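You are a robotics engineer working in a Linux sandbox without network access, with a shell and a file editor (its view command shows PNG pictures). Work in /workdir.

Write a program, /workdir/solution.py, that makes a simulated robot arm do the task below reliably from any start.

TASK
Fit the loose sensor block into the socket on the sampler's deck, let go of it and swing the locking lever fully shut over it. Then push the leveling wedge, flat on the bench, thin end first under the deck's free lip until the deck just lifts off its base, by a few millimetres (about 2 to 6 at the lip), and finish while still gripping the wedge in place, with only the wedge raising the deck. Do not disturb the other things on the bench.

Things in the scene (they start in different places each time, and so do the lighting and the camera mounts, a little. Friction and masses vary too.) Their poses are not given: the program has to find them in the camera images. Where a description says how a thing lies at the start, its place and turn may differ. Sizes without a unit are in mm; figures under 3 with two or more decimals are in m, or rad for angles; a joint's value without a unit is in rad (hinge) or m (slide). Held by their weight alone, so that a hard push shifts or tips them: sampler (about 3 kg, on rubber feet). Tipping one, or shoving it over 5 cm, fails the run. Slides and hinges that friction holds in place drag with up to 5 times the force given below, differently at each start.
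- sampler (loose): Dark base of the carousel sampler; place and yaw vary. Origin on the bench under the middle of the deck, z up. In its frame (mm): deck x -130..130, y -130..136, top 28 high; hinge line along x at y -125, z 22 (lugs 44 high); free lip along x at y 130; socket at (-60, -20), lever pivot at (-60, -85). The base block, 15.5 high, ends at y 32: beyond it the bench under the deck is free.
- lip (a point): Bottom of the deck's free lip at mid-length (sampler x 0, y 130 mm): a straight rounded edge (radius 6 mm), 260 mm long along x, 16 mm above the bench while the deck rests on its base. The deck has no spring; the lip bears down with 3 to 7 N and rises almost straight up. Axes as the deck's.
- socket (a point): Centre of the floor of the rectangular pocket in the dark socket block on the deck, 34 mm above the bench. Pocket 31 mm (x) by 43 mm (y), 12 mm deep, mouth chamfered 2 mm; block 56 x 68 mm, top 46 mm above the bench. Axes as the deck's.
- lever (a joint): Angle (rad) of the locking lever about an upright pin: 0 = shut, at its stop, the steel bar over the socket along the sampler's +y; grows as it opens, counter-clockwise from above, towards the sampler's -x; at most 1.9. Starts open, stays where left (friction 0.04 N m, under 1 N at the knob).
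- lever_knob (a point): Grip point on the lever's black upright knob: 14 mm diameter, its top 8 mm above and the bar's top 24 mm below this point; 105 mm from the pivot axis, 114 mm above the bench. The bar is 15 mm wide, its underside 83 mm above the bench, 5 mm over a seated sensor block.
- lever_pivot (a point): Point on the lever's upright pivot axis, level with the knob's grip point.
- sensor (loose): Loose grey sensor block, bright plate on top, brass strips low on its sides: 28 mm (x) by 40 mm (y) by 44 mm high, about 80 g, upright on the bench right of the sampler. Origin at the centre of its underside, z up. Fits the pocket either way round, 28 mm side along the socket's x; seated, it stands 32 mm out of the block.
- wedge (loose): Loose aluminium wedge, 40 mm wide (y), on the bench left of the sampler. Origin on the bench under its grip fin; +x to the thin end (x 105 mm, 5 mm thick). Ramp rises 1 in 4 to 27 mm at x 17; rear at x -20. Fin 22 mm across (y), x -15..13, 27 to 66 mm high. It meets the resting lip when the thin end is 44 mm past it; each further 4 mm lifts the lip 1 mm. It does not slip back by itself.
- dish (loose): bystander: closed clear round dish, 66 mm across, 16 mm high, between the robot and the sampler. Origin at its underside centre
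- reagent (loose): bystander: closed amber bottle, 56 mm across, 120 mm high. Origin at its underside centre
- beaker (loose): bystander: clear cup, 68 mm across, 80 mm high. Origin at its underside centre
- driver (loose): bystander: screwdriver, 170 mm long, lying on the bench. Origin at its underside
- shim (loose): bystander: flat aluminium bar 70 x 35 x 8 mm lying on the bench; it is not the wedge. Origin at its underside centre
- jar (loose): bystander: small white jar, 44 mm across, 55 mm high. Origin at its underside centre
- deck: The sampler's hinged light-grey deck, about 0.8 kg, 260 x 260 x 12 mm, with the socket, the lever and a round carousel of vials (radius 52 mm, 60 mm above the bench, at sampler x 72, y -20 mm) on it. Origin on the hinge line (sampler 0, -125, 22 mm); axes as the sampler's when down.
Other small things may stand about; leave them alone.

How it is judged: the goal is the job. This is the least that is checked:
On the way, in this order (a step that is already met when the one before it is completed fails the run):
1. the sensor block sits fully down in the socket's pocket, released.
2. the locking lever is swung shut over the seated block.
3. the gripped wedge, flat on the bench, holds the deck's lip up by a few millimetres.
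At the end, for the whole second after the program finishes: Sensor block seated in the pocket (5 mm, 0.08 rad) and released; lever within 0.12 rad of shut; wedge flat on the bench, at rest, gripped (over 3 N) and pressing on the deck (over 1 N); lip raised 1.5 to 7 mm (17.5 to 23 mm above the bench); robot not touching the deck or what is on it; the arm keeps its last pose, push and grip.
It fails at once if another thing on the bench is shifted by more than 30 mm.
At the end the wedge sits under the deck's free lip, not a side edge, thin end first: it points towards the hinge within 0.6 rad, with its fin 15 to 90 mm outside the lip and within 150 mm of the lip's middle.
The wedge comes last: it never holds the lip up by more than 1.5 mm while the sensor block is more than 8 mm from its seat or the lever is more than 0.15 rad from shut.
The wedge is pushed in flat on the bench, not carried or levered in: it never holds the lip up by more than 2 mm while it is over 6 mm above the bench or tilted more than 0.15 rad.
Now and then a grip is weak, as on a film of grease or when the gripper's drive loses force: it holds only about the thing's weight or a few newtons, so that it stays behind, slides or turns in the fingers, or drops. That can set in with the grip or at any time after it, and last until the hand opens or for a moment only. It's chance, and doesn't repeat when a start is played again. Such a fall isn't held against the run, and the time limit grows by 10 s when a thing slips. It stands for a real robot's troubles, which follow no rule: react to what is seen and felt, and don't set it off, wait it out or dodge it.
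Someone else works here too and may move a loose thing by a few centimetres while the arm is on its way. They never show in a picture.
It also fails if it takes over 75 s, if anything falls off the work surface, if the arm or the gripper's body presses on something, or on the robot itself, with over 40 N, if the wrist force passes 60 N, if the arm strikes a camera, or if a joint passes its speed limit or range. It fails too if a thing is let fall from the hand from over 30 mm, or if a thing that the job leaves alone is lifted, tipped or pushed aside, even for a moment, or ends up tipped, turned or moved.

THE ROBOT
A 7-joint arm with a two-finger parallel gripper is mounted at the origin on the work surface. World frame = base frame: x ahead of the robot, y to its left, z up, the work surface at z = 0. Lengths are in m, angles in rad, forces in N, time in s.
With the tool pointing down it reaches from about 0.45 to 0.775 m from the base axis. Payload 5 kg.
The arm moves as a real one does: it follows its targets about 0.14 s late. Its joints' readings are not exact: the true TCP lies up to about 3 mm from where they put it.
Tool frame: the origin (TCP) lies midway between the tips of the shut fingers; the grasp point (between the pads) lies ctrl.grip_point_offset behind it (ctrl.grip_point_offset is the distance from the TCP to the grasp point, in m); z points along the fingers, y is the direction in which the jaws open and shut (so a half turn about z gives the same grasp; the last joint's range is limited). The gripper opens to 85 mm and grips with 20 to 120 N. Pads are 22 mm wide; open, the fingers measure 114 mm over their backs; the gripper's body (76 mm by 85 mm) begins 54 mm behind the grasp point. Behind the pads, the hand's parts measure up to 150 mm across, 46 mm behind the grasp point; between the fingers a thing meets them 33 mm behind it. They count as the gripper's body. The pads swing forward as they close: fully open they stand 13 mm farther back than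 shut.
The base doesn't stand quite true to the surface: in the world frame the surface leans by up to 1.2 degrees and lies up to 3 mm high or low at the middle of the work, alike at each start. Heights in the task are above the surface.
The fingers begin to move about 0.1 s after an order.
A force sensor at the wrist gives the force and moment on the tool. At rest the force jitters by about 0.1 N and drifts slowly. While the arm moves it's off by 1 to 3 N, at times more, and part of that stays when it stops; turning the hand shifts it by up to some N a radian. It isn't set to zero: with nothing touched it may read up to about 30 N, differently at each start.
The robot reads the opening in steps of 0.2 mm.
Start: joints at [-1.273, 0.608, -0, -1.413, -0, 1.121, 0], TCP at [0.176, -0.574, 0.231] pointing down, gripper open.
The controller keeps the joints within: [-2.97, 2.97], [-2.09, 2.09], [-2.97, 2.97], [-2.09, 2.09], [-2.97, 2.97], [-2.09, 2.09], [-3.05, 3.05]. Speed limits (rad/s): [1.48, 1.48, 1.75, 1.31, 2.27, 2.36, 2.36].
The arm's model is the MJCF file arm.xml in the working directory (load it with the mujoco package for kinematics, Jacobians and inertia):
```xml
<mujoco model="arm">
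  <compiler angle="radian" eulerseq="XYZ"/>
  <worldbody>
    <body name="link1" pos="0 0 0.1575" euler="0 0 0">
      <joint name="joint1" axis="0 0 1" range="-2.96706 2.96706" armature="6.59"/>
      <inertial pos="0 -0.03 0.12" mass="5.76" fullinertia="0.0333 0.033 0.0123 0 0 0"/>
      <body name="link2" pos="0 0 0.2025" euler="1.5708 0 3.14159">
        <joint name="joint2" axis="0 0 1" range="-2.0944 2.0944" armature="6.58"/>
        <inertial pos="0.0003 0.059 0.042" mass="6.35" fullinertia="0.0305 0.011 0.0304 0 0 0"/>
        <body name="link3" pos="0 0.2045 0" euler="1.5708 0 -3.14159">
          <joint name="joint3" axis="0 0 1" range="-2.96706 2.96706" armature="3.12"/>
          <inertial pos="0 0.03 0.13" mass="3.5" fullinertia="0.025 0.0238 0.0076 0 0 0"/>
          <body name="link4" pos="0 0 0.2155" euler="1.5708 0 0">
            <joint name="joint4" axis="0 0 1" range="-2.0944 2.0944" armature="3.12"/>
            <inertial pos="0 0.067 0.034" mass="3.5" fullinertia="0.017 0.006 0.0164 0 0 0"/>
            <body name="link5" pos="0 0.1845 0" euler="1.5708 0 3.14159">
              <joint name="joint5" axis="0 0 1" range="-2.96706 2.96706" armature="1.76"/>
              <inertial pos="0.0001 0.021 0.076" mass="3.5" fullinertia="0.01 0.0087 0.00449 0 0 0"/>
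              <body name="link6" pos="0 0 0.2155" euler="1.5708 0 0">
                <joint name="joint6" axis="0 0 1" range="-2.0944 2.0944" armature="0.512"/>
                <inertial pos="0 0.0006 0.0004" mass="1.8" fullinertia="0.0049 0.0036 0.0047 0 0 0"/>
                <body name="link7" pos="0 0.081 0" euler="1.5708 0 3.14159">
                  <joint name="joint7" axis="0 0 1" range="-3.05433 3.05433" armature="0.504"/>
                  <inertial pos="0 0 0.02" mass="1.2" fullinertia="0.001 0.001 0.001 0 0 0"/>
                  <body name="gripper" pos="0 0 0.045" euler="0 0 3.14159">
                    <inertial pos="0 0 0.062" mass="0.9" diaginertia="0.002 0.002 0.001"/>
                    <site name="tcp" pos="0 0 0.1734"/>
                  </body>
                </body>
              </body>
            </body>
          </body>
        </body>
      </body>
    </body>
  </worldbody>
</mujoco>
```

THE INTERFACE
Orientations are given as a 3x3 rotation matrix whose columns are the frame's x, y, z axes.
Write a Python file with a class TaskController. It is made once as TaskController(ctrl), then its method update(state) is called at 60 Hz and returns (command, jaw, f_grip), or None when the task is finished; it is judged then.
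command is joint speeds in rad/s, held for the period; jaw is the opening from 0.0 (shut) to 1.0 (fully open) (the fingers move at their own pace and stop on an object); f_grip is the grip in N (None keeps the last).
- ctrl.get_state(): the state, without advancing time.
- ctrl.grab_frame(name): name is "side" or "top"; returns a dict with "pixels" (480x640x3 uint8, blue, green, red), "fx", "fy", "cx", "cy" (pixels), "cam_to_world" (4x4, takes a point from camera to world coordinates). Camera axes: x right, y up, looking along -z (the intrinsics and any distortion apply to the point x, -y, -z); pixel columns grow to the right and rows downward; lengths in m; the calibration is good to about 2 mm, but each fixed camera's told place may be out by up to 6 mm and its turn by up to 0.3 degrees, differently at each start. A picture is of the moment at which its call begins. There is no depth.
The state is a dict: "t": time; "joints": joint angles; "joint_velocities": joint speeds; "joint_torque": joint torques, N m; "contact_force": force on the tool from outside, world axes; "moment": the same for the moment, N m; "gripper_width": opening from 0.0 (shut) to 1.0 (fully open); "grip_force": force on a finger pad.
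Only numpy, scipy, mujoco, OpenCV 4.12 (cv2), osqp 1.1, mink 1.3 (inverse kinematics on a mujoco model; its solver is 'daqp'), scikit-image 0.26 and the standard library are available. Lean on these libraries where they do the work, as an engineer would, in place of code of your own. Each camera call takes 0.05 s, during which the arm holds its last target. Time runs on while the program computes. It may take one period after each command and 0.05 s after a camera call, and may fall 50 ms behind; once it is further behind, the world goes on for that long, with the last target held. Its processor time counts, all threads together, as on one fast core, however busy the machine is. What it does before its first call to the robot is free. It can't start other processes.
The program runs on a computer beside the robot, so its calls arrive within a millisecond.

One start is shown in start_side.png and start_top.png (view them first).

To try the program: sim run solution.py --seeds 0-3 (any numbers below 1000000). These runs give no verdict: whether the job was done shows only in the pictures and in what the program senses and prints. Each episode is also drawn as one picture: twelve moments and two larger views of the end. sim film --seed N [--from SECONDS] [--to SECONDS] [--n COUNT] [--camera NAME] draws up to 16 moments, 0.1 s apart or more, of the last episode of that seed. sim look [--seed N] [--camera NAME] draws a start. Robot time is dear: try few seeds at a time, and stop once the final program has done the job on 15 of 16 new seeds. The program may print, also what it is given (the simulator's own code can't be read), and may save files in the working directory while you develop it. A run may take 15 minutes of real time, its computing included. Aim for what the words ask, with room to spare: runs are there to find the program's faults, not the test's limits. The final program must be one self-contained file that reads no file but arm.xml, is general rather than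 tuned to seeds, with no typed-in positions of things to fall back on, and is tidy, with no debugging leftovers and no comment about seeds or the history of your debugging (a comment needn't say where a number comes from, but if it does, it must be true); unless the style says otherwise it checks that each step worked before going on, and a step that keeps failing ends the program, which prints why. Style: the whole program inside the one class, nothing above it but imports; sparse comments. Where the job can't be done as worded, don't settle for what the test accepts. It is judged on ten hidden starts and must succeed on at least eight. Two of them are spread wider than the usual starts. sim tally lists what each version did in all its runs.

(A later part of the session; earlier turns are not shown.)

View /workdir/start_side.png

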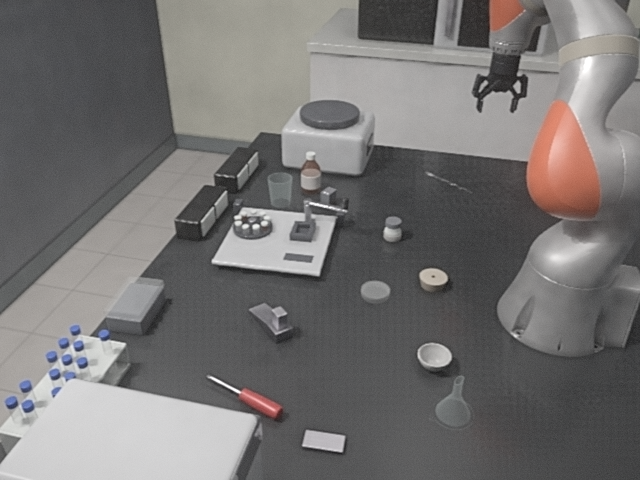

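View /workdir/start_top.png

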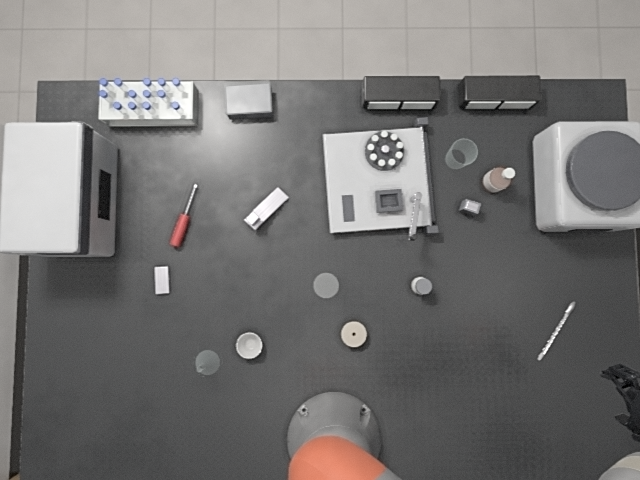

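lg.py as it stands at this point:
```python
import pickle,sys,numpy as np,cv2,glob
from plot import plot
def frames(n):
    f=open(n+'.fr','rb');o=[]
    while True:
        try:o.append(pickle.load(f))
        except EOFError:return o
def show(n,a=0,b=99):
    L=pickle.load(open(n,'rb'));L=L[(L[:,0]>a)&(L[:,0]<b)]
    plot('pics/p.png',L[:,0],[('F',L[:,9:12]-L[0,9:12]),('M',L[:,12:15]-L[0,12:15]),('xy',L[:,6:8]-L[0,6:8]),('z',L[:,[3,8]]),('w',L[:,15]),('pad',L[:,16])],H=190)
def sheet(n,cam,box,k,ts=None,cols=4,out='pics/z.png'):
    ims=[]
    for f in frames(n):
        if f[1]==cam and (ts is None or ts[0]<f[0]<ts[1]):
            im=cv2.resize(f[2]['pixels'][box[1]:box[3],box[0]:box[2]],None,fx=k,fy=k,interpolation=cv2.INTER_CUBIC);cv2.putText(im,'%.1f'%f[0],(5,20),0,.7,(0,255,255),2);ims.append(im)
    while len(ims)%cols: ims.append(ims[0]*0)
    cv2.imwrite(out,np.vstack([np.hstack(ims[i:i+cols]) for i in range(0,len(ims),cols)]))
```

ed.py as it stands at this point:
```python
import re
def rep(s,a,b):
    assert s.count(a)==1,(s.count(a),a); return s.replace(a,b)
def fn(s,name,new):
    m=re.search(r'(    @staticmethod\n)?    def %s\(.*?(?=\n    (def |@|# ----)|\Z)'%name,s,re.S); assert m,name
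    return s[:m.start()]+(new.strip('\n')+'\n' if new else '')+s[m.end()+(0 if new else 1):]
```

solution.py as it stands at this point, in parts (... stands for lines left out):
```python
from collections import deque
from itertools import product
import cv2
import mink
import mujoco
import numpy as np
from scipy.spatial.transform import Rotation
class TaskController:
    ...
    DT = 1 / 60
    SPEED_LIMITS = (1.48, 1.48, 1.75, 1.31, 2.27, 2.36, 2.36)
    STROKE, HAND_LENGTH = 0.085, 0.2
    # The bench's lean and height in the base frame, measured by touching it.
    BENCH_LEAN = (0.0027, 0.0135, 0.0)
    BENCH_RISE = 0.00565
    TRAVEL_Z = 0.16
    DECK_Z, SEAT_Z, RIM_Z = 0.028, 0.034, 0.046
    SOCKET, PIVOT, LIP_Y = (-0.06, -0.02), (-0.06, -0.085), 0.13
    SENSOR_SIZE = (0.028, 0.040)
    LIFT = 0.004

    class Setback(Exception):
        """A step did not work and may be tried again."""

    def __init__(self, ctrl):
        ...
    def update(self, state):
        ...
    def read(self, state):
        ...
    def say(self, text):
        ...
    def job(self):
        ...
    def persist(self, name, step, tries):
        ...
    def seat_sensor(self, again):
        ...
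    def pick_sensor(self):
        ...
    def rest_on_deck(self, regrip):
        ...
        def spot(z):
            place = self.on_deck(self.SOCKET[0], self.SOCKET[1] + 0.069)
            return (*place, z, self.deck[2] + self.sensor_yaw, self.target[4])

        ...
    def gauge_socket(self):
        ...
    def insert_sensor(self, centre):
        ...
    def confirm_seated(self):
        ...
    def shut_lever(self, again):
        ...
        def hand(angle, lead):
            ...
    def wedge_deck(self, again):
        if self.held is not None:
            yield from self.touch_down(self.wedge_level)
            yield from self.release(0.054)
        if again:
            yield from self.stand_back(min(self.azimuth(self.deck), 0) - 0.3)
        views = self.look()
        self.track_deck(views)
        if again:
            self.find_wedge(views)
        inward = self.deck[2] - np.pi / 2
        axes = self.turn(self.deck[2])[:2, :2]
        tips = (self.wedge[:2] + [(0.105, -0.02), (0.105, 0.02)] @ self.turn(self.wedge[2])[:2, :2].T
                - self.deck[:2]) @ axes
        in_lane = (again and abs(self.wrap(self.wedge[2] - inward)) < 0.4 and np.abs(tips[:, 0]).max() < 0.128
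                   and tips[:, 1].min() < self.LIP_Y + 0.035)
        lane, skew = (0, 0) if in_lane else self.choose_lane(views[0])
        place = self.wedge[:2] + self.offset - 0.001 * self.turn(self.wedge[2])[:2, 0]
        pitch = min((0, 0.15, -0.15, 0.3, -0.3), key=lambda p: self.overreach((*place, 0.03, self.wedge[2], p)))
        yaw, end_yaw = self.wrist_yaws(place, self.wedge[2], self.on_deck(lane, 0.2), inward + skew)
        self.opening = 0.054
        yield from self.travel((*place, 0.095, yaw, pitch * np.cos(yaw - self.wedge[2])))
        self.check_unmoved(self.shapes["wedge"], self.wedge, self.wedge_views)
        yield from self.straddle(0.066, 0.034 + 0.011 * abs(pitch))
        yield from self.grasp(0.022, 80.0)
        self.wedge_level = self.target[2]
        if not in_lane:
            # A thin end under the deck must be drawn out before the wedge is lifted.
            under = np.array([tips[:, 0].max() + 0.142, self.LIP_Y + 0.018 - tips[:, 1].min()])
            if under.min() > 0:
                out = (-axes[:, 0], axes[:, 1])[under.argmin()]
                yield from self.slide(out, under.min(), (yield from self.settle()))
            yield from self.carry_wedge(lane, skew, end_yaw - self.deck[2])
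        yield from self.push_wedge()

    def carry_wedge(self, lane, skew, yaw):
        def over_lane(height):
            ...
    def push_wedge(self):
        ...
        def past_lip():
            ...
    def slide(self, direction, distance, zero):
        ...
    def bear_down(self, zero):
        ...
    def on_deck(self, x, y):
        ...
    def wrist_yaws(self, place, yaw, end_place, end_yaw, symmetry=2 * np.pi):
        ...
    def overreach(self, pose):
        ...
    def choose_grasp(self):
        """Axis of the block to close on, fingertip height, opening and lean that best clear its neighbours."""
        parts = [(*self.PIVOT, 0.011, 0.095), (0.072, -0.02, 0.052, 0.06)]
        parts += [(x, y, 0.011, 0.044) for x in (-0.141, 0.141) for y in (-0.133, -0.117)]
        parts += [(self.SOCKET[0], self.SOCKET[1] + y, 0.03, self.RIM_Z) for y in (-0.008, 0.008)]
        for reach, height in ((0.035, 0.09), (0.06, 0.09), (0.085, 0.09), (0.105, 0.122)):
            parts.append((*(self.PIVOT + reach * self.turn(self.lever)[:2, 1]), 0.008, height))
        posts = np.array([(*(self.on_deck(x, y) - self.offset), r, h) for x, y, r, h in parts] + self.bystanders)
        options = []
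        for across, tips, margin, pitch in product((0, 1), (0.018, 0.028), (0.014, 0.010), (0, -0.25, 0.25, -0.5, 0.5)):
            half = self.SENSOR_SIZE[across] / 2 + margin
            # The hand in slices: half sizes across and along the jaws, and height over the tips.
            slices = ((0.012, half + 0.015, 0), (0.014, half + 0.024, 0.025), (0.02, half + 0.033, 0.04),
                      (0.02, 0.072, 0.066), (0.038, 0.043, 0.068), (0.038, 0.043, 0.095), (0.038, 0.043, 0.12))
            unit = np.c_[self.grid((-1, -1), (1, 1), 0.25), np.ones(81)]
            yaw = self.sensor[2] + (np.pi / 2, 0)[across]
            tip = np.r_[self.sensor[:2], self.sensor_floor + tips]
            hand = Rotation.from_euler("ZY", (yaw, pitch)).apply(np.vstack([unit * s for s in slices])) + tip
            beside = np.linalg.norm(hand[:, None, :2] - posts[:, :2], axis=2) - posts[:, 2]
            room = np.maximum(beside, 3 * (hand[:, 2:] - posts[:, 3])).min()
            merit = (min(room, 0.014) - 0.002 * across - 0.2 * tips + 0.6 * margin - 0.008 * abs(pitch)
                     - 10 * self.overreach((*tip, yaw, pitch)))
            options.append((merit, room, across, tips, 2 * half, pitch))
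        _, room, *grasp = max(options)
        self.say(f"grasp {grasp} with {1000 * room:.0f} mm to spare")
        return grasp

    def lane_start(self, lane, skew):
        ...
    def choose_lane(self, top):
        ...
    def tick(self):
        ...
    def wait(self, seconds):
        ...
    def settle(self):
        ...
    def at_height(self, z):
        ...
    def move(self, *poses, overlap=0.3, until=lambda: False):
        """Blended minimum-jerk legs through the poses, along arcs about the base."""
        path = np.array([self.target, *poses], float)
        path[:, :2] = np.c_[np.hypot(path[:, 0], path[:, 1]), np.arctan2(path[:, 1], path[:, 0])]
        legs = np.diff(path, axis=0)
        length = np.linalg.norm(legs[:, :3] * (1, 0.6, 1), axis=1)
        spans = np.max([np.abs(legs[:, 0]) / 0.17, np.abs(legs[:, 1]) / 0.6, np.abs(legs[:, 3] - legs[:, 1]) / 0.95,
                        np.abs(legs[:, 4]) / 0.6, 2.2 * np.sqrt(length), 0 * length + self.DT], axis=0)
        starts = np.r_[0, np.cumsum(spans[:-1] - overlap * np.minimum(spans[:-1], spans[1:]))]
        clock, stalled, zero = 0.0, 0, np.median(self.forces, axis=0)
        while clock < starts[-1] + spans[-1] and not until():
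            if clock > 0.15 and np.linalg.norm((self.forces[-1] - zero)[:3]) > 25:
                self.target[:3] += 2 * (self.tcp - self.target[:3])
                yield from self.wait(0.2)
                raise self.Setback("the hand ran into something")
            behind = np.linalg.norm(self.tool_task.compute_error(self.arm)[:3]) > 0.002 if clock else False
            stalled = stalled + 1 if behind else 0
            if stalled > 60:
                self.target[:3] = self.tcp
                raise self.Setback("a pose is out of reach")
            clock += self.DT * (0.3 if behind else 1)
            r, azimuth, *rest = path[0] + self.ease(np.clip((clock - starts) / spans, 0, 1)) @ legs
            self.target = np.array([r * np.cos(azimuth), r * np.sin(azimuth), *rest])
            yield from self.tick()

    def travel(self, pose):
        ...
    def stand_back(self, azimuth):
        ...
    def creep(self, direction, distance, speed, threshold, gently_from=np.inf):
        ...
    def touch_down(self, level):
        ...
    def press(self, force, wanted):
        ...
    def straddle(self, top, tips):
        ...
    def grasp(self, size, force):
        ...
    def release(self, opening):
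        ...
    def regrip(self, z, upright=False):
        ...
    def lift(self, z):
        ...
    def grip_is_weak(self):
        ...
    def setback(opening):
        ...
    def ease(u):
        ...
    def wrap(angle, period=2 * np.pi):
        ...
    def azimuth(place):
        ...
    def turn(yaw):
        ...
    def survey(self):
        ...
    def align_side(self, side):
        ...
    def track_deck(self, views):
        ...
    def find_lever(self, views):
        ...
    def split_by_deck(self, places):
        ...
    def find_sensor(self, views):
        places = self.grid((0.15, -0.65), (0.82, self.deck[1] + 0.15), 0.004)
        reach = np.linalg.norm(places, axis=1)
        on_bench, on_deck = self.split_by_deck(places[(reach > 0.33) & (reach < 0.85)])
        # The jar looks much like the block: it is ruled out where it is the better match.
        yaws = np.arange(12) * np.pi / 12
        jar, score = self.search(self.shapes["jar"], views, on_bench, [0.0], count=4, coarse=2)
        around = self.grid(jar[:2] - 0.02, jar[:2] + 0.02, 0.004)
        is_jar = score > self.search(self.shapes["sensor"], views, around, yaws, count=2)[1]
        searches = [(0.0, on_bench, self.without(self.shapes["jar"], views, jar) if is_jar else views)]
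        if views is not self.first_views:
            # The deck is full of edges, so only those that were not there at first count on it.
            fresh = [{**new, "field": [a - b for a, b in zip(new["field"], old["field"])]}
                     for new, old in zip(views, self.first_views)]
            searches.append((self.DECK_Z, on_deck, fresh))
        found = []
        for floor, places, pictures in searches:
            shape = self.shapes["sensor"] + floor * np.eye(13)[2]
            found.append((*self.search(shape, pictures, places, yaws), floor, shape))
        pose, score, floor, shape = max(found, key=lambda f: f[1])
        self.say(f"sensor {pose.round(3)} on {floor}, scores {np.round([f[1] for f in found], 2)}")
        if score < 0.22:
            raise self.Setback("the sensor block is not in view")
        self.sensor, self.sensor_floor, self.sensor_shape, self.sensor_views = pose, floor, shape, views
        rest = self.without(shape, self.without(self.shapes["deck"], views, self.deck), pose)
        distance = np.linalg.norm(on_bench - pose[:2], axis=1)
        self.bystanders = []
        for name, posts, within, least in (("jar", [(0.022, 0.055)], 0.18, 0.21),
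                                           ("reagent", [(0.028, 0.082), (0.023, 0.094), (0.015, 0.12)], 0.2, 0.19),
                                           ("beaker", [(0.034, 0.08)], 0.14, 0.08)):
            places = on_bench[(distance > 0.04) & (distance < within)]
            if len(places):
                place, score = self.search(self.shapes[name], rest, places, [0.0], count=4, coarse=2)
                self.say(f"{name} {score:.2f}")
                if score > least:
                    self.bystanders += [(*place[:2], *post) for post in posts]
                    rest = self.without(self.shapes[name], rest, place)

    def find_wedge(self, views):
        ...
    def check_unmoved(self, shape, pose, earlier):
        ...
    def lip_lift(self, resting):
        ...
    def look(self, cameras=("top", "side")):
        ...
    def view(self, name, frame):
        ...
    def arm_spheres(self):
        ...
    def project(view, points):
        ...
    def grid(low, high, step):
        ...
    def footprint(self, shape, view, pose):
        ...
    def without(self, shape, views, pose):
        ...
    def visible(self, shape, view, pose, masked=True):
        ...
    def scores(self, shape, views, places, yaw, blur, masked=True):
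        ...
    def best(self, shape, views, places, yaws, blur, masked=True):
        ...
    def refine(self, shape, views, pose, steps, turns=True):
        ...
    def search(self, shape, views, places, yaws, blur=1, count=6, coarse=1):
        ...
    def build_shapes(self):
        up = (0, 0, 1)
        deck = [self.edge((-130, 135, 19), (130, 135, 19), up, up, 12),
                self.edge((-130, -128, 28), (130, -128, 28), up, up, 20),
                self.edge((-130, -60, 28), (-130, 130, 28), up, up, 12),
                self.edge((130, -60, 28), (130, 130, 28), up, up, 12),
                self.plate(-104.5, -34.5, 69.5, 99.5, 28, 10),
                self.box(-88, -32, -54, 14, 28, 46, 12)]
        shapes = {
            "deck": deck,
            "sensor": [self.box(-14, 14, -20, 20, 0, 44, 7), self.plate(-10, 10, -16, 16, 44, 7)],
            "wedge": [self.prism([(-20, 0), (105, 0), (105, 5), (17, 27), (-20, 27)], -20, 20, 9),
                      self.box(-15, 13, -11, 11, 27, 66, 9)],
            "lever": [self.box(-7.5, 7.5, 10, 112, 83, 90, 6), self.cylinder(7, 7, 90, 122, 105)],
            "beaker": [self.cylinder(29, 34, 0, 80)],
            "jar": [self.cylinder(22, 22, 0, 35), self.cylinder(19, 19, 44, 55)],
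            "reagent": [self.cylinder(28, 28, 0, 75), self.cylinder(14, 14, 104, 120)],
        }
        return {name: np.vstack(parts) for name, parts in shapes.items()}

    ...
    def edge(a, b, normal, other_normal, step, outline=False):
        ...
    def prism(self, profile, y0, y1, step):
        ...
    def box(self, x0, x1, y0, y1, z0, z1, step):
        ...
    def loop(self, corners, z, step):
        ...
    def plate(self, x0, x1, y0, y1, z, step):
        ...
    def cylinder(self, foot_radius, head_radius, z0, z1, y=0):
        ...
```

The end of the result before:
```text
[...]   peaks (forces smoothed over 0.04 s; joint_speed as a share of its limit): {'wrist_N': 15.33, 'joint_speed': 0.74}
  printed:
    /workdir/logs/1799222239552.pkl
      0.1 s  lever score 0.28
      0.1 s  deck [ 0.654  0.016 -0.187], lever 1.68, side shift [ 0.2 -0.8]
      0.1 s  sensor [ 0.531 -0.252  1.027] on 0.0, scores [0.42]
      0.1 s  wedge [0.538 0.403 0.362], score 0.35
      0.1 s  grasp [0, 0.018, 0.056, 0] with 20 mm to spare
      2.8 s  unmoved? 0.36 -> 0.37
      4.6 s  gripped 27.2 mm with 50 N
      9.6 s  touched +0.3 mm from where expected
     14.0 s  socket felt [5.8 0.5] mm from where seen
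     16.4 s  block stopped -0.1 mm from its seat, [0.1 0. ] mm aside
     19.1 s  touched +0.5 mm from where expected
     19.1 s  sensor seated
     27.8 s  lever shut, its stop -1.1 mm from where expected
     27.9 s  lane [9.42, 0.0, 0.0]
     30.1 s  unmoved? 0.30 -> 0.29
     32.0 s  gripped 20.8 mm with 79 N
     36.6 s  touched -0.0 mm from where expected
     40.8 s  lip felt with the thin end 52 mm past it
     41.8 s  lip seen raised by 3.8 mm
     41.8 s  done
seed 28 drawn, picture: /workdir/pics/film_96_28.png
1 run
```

```bash
cd /workdir; python -c "
from lg import *
show('logs/1799222109614.pkl',15,30)
sheet('logs/1799222109614.pkl','side',(190,130,400,290),2.3)
# before/after differences of the bystanders
ims=[]
for n in ['1799222032155','1799222109614','1799222239552']:
    F=[f for f in frames('logs/%s.pkl'%n) if f[1]=='side']
    a,b=F[0][2]['pixels'],F[-1][2]['pixels'];ims.append(np.clip(128+2*(b.astype(int)-a),0,255).astype('u1'))
cv2.imwrite('pics/z2.png',np.hstack(ims))
"; sim film --seed 32 --from 19.5 --to 23.4 --n 12 --camera side
```

View /workdir/pics/p.png

View /workdir/pics/z2.png

View /workdir/pics/film_94_32.png

```text
picture: /workdir/pics/part_1_32.png
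```

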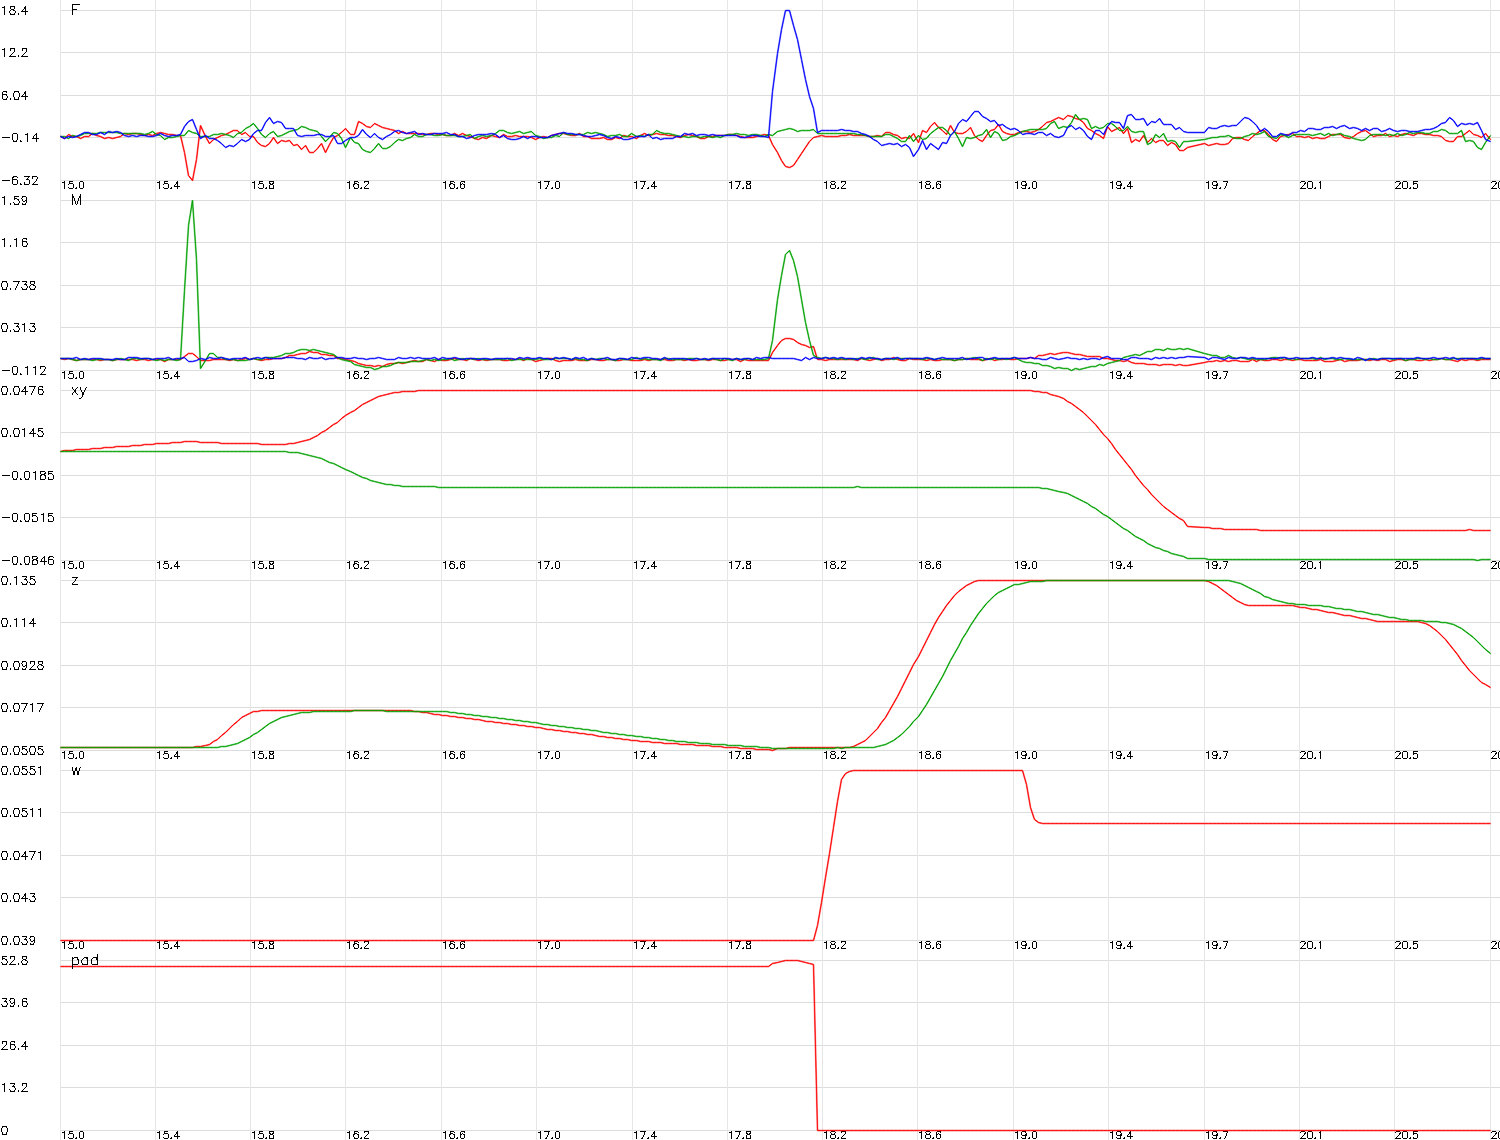

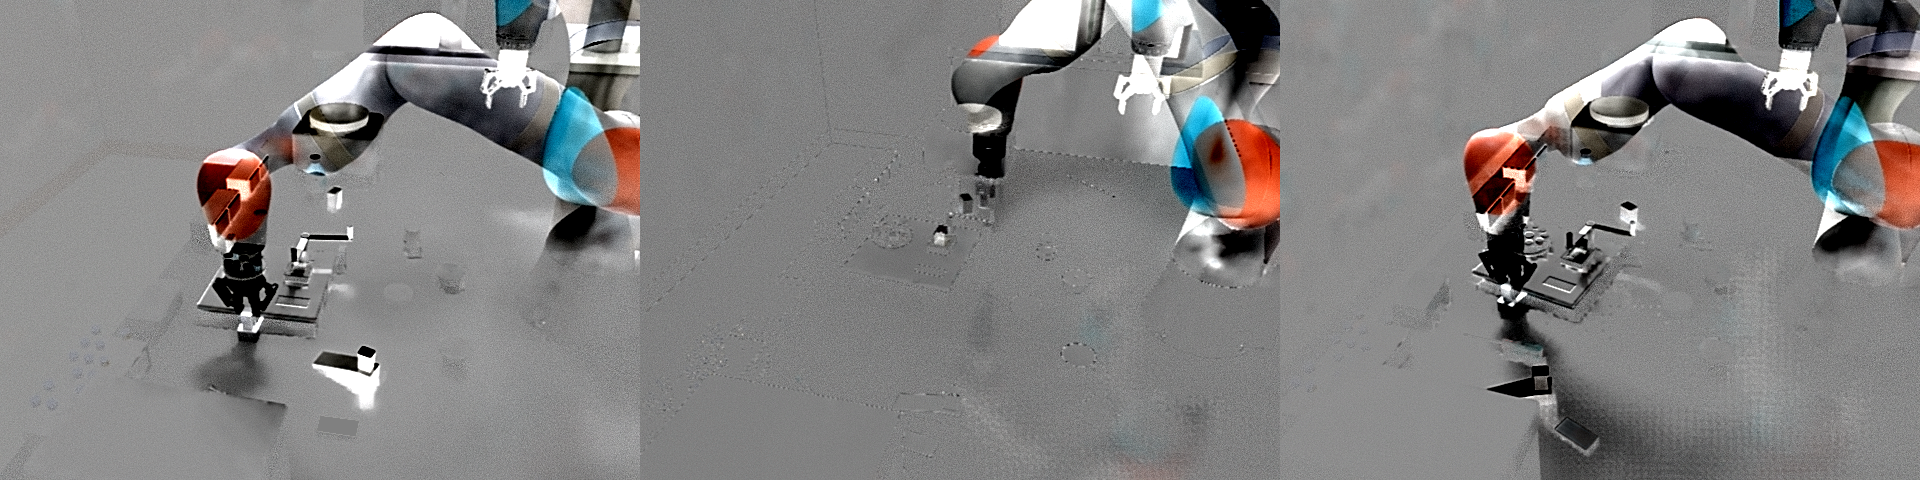

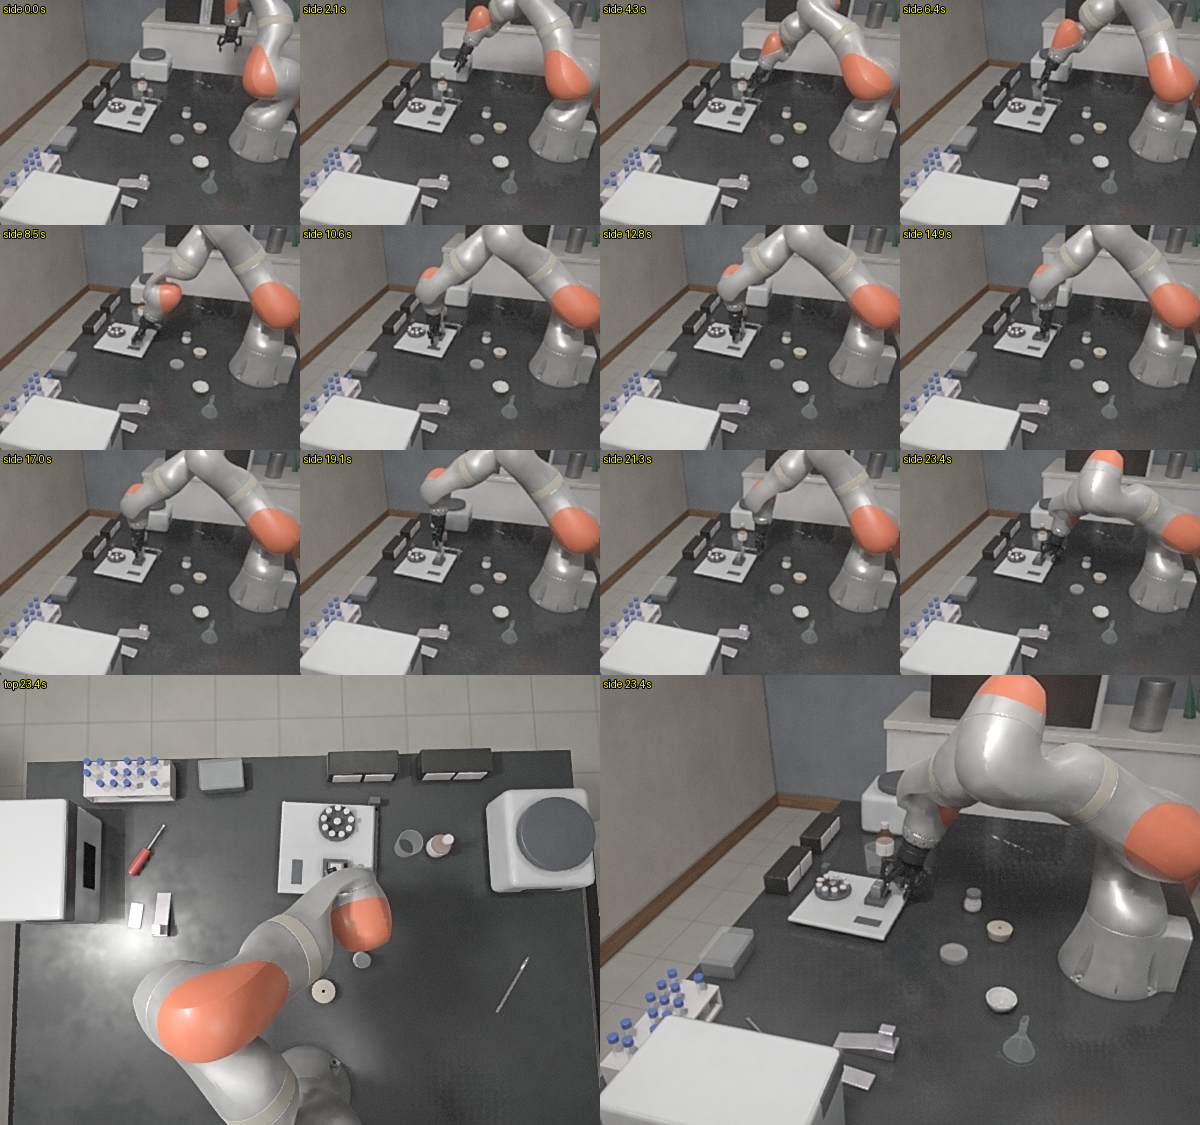

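```bash
cd /workdir; cat > e5.py <<'E'
from ed import *
s=open('solution.py').read()
s=fn(s,'overreach','''
    def strain(self, pose):
        """How far a hand pose is beyond the arm's reach or too near a straight wrist."""
        hand = self.turn(pose[3]) @ (np.sin(pose[4]), 0, np.cos(pose[4]))
        wrist = np.array(pose[:3]) + 0.2994 * hand - (0, 0, 0.36)
        span, out = np.linalg.norm(wrist), np.linalg.norm(wrist[:2])
        forearm = np.arccos(np.clip((span ** 2 + 0.4 ** 2 - 0.42 ** 2) / (0.8 * span), -1, 1))
        bend = np.arctan2(out, -wrist[2]) - forearm + np.arctan2(hand[:2] @ wrist[:2] / out, hand[2])
        return max(0, 0.424 - span, span - 0.8, 0.1 * (0.22 - bend))
''')
s=rep(s,"key=lambda p: self.overreach((*place, 0.03, self.wedge[2], p)))","""key=lambda p: self.strain((*place, 0.03, self.wedge[2], p))
                    + self.strain((*self.on_deck(lane, 0.17), 0.03, inward + skew, p)))""")
s=rep(s,"""            merit = (min(room, 0.014) - 0.002 * across - 0.2 * tips + 0.6 * margin - 0.008 * abs(pitch)
                     - 10 * self.overreach((*tip, yaw, pitch)))
""","""            end_yaw = yaw + self.wrap(self.deck[2] - self.sensor[2], np.pi)
            strain = self.strain((*tip, yaw, pitch)) + self.strain((*self.on_deck(*self.REST), 0.046, end_yaw, pitch))
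            merit = min(room, 0.014) - 0.002 * across - 0.2 * tips + 0.6 * margin - 0.01 * abs(pitch) - 10 * strain
""")
s=rep(s,"""        for across, tips, margin, pitch in product((0, 1), (0.018, 0.028), (0.014, 0.010), (0, -0.25, 0.25, -0.5, 0.5)):
""","""        for across, tips, margin, pitch in product((0, 1), (0.018, 0.028), (0.014, 0.010), 0.15 * np.arange(-3, 4)):
""")
s=rep(s,"""            place = self.on_deck(self.SOCKET[0], self.SOCKET[1] + 0.069)
            return (*place, z,""","""            return (*self.on_deck(*self.REST), z,""")
s=rep(s,"SOCKET, PIVOT, LIP_Y = (-0.06, -0.02), (-0.06, -0.085), 0.13","SOCKET, REST, PIVOT, LIP_Y = (-0.06, -0.02), (-0.06, 0.049), (-0.06, -0.085), 0.13")
s=rep(s,"behind = np.linalg.norm(self.tool_task.compute_error(self.arm)[:3]) > 0.002 if clock else False","behind = clock > 0 and np.abs(self.tool_task.compute_error(self.arm) * (1, 1, 1, 0.1, 0.1, 0.1)).max() > 0.002")
s=rep(s,"""        rest = self.without(shape, self.without(self.shapes["deck"], views, self.deck), pose)
""","""        rest = self.without(shape, views, pose)
        for name in ("deck", "near lug"):
            rest = self.without(self.shapes[name], rest, self.deck)
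""")
s=rep(s,"""            "sensor": [""","""            "near lug": [self.box(-150, -132, -142, -110, 0, 44, 5)],
            "sensor": [""")
s=rep(s,"0.14, 0.08)):","0.14, 0.095)):")
open('solution.py','w').write(s)
E
python e5.py; OMP_NUM_THREADS=1 python t3.py | cut -d' ' -f1,5- | sed 's/np.float64//' > t3.out; awk '$3<0.31 || $14<16 || $12!="(0.0)]" || ($NF<0.15 && $NF>0.08)' t3.out
```

```text
1 sens 0.42 wedge 0.43 r 0.45 0.53 [0, 0.028, 0.048, (-0.15)] with 8 [0.0, 0.0, 0.0] 0.35 0.04 0.05
5 sens 0.38 wedge 0.45 r 0.60 0.56 [0, 0.018, 0.056, (0.0)] with 47 [0.0, 0.0, 0.0] 0.17 0.17 0.10
6 sens 0.34 wedge 0.39 r 0.52 0.44 [0, 0.018, 0.056, (0.0)] with 40 [0.0, 0.0, 0.0] 0.30 0.18 0.09
11 sens 0.29 wedge 0.41 r 0.60 0.63 [0, 0.018, 0.056, (0.0)] with 18 [0.0, 0.0, 0.0] 0.17 0.35 0.44
16 sens 0.37 wedge 0.51 r 0.66 0.56 [0, 0.018, 0.056, (0.0)] with 40 [0.0, 0.0, 0.0] 0.10 0.12 0.12
20 sens 0.3 wedge 0.46 r 0.64 0.51 [0, 0.018, 0.056, (0.0)] with 217 [0.0, 0.0, 0.0] 0.06 0.10 0.09
21 sens 0.32 wedge 0.39 r 0.67 0.60 [0, 0.018, 0.056, (0.0)] with 12 [0.0, 0.0, 0.0] 0.13 0.17 0.31
23 sens 0.35 wedge 0.47 r 0.65 0.61 [1, 0.018, 0.068, (0.0)] with 18 [0.0, 0.0, 0.0] 0.18 0.25 0.13
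24 sens 0.45 wedge 0.43 r 0.47 0.50 [1, 0.018, 0.068, (0.15)] with 18 [0.0, 0.0, 0.0] 0.38 0.12 0.05
30 sens 0.39 wedge 0.50 r 0.71 0.50 [0, 0.028, 0.056, (-0.3)] with 3 [0.0, 0.0, 0.0] 0.13 0.22 0.11
32 sens 0.41 wedge 0.35 r 0.68 0.60 [1, 0.018, 0.06, (-0.3)] with -5 [0.0, 0.0, 0.0] 0.18 0.29 0.34
38 sens 0.38 wedge 0.48 r 0.60 0.47 [0, 0.018, 0.056, (0.0)] with 28 [0.0, 0.0, 0.0] 0.09 0.12 0.11
40 sens 0.38 wedge 0.39 r 0.59 0.53 [0, 0.018, 0.056, (0.0)] with 93 [0.0, 0.0, 0.0] 0.37 0.11 0.09
48 sens 0.44 wedge 0.42 r 0.55 0.56 [0, 0.018, 0.056, (0.0)] with 87 [0.0, 0.0, 0.0] 0.39 0.17 0.09
51 sens 0.44 wedge 0.43 r 0.61 0.51 [0, 0.018, 0.056, (0.0)] with 59 [0.0, 0.0, 0.0] 0.10 0.11 0.10
53 sens 0.37 wedge 0.50 r 0.63 0.58 [0, 0.018, 0.056, (0.0)] with 103 [0.0, 0.0, 0.0] 0.31 0.23 0.09
66 sens 0.36 wedge 0.41 r 0.65 0.50 [0, 0.018, 0.056, (0.0)] with 18 [0.0, 0.0, 0.0] 0.18 0.33 0.10
67 sens 0.4 wedge 0.42 r 0.49 0.50 [0, 0.018, 0.056, (0.15)] with 18 [0.0, 0.0, 0.0] 0.37 0.05 0.05
68 sens 0.4 wedge 0.53 r 0.64 0.43 [1, 0.018, 0.068, (0.0)] with 18 [0.0, 0.0, 0.0] 0.13 0.26 0.10
69 sens 0.42 wedge 0.48 r 0.49 0.55 [0, 0.018, 0.056, (0.15)] with 15 [0.0, 0.0, 0.0] 0.32 0.10 0.05
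71 sens 0.31 wedge 0.42 r 0.64 0.55 [0, 0.018, 0.056, (0.15)] with 17 [0.0, 0.0, 0.0] 0.16 0.31 0.31
73 sens 0.41 wedge 0.48 r 0.63 0.54 [0, 0.018, 0.056, (0.0)] with 18 [0.0, 0.0, 0.0] 0.15 0.26 0.13
77 sens 0.36 wedge 0.45 r 0.63 0.65 [0, 0.018, 0.056, (0.0)] with 30 [0.0, 0.0, 0.0] 0.09 0.11 0.10
```

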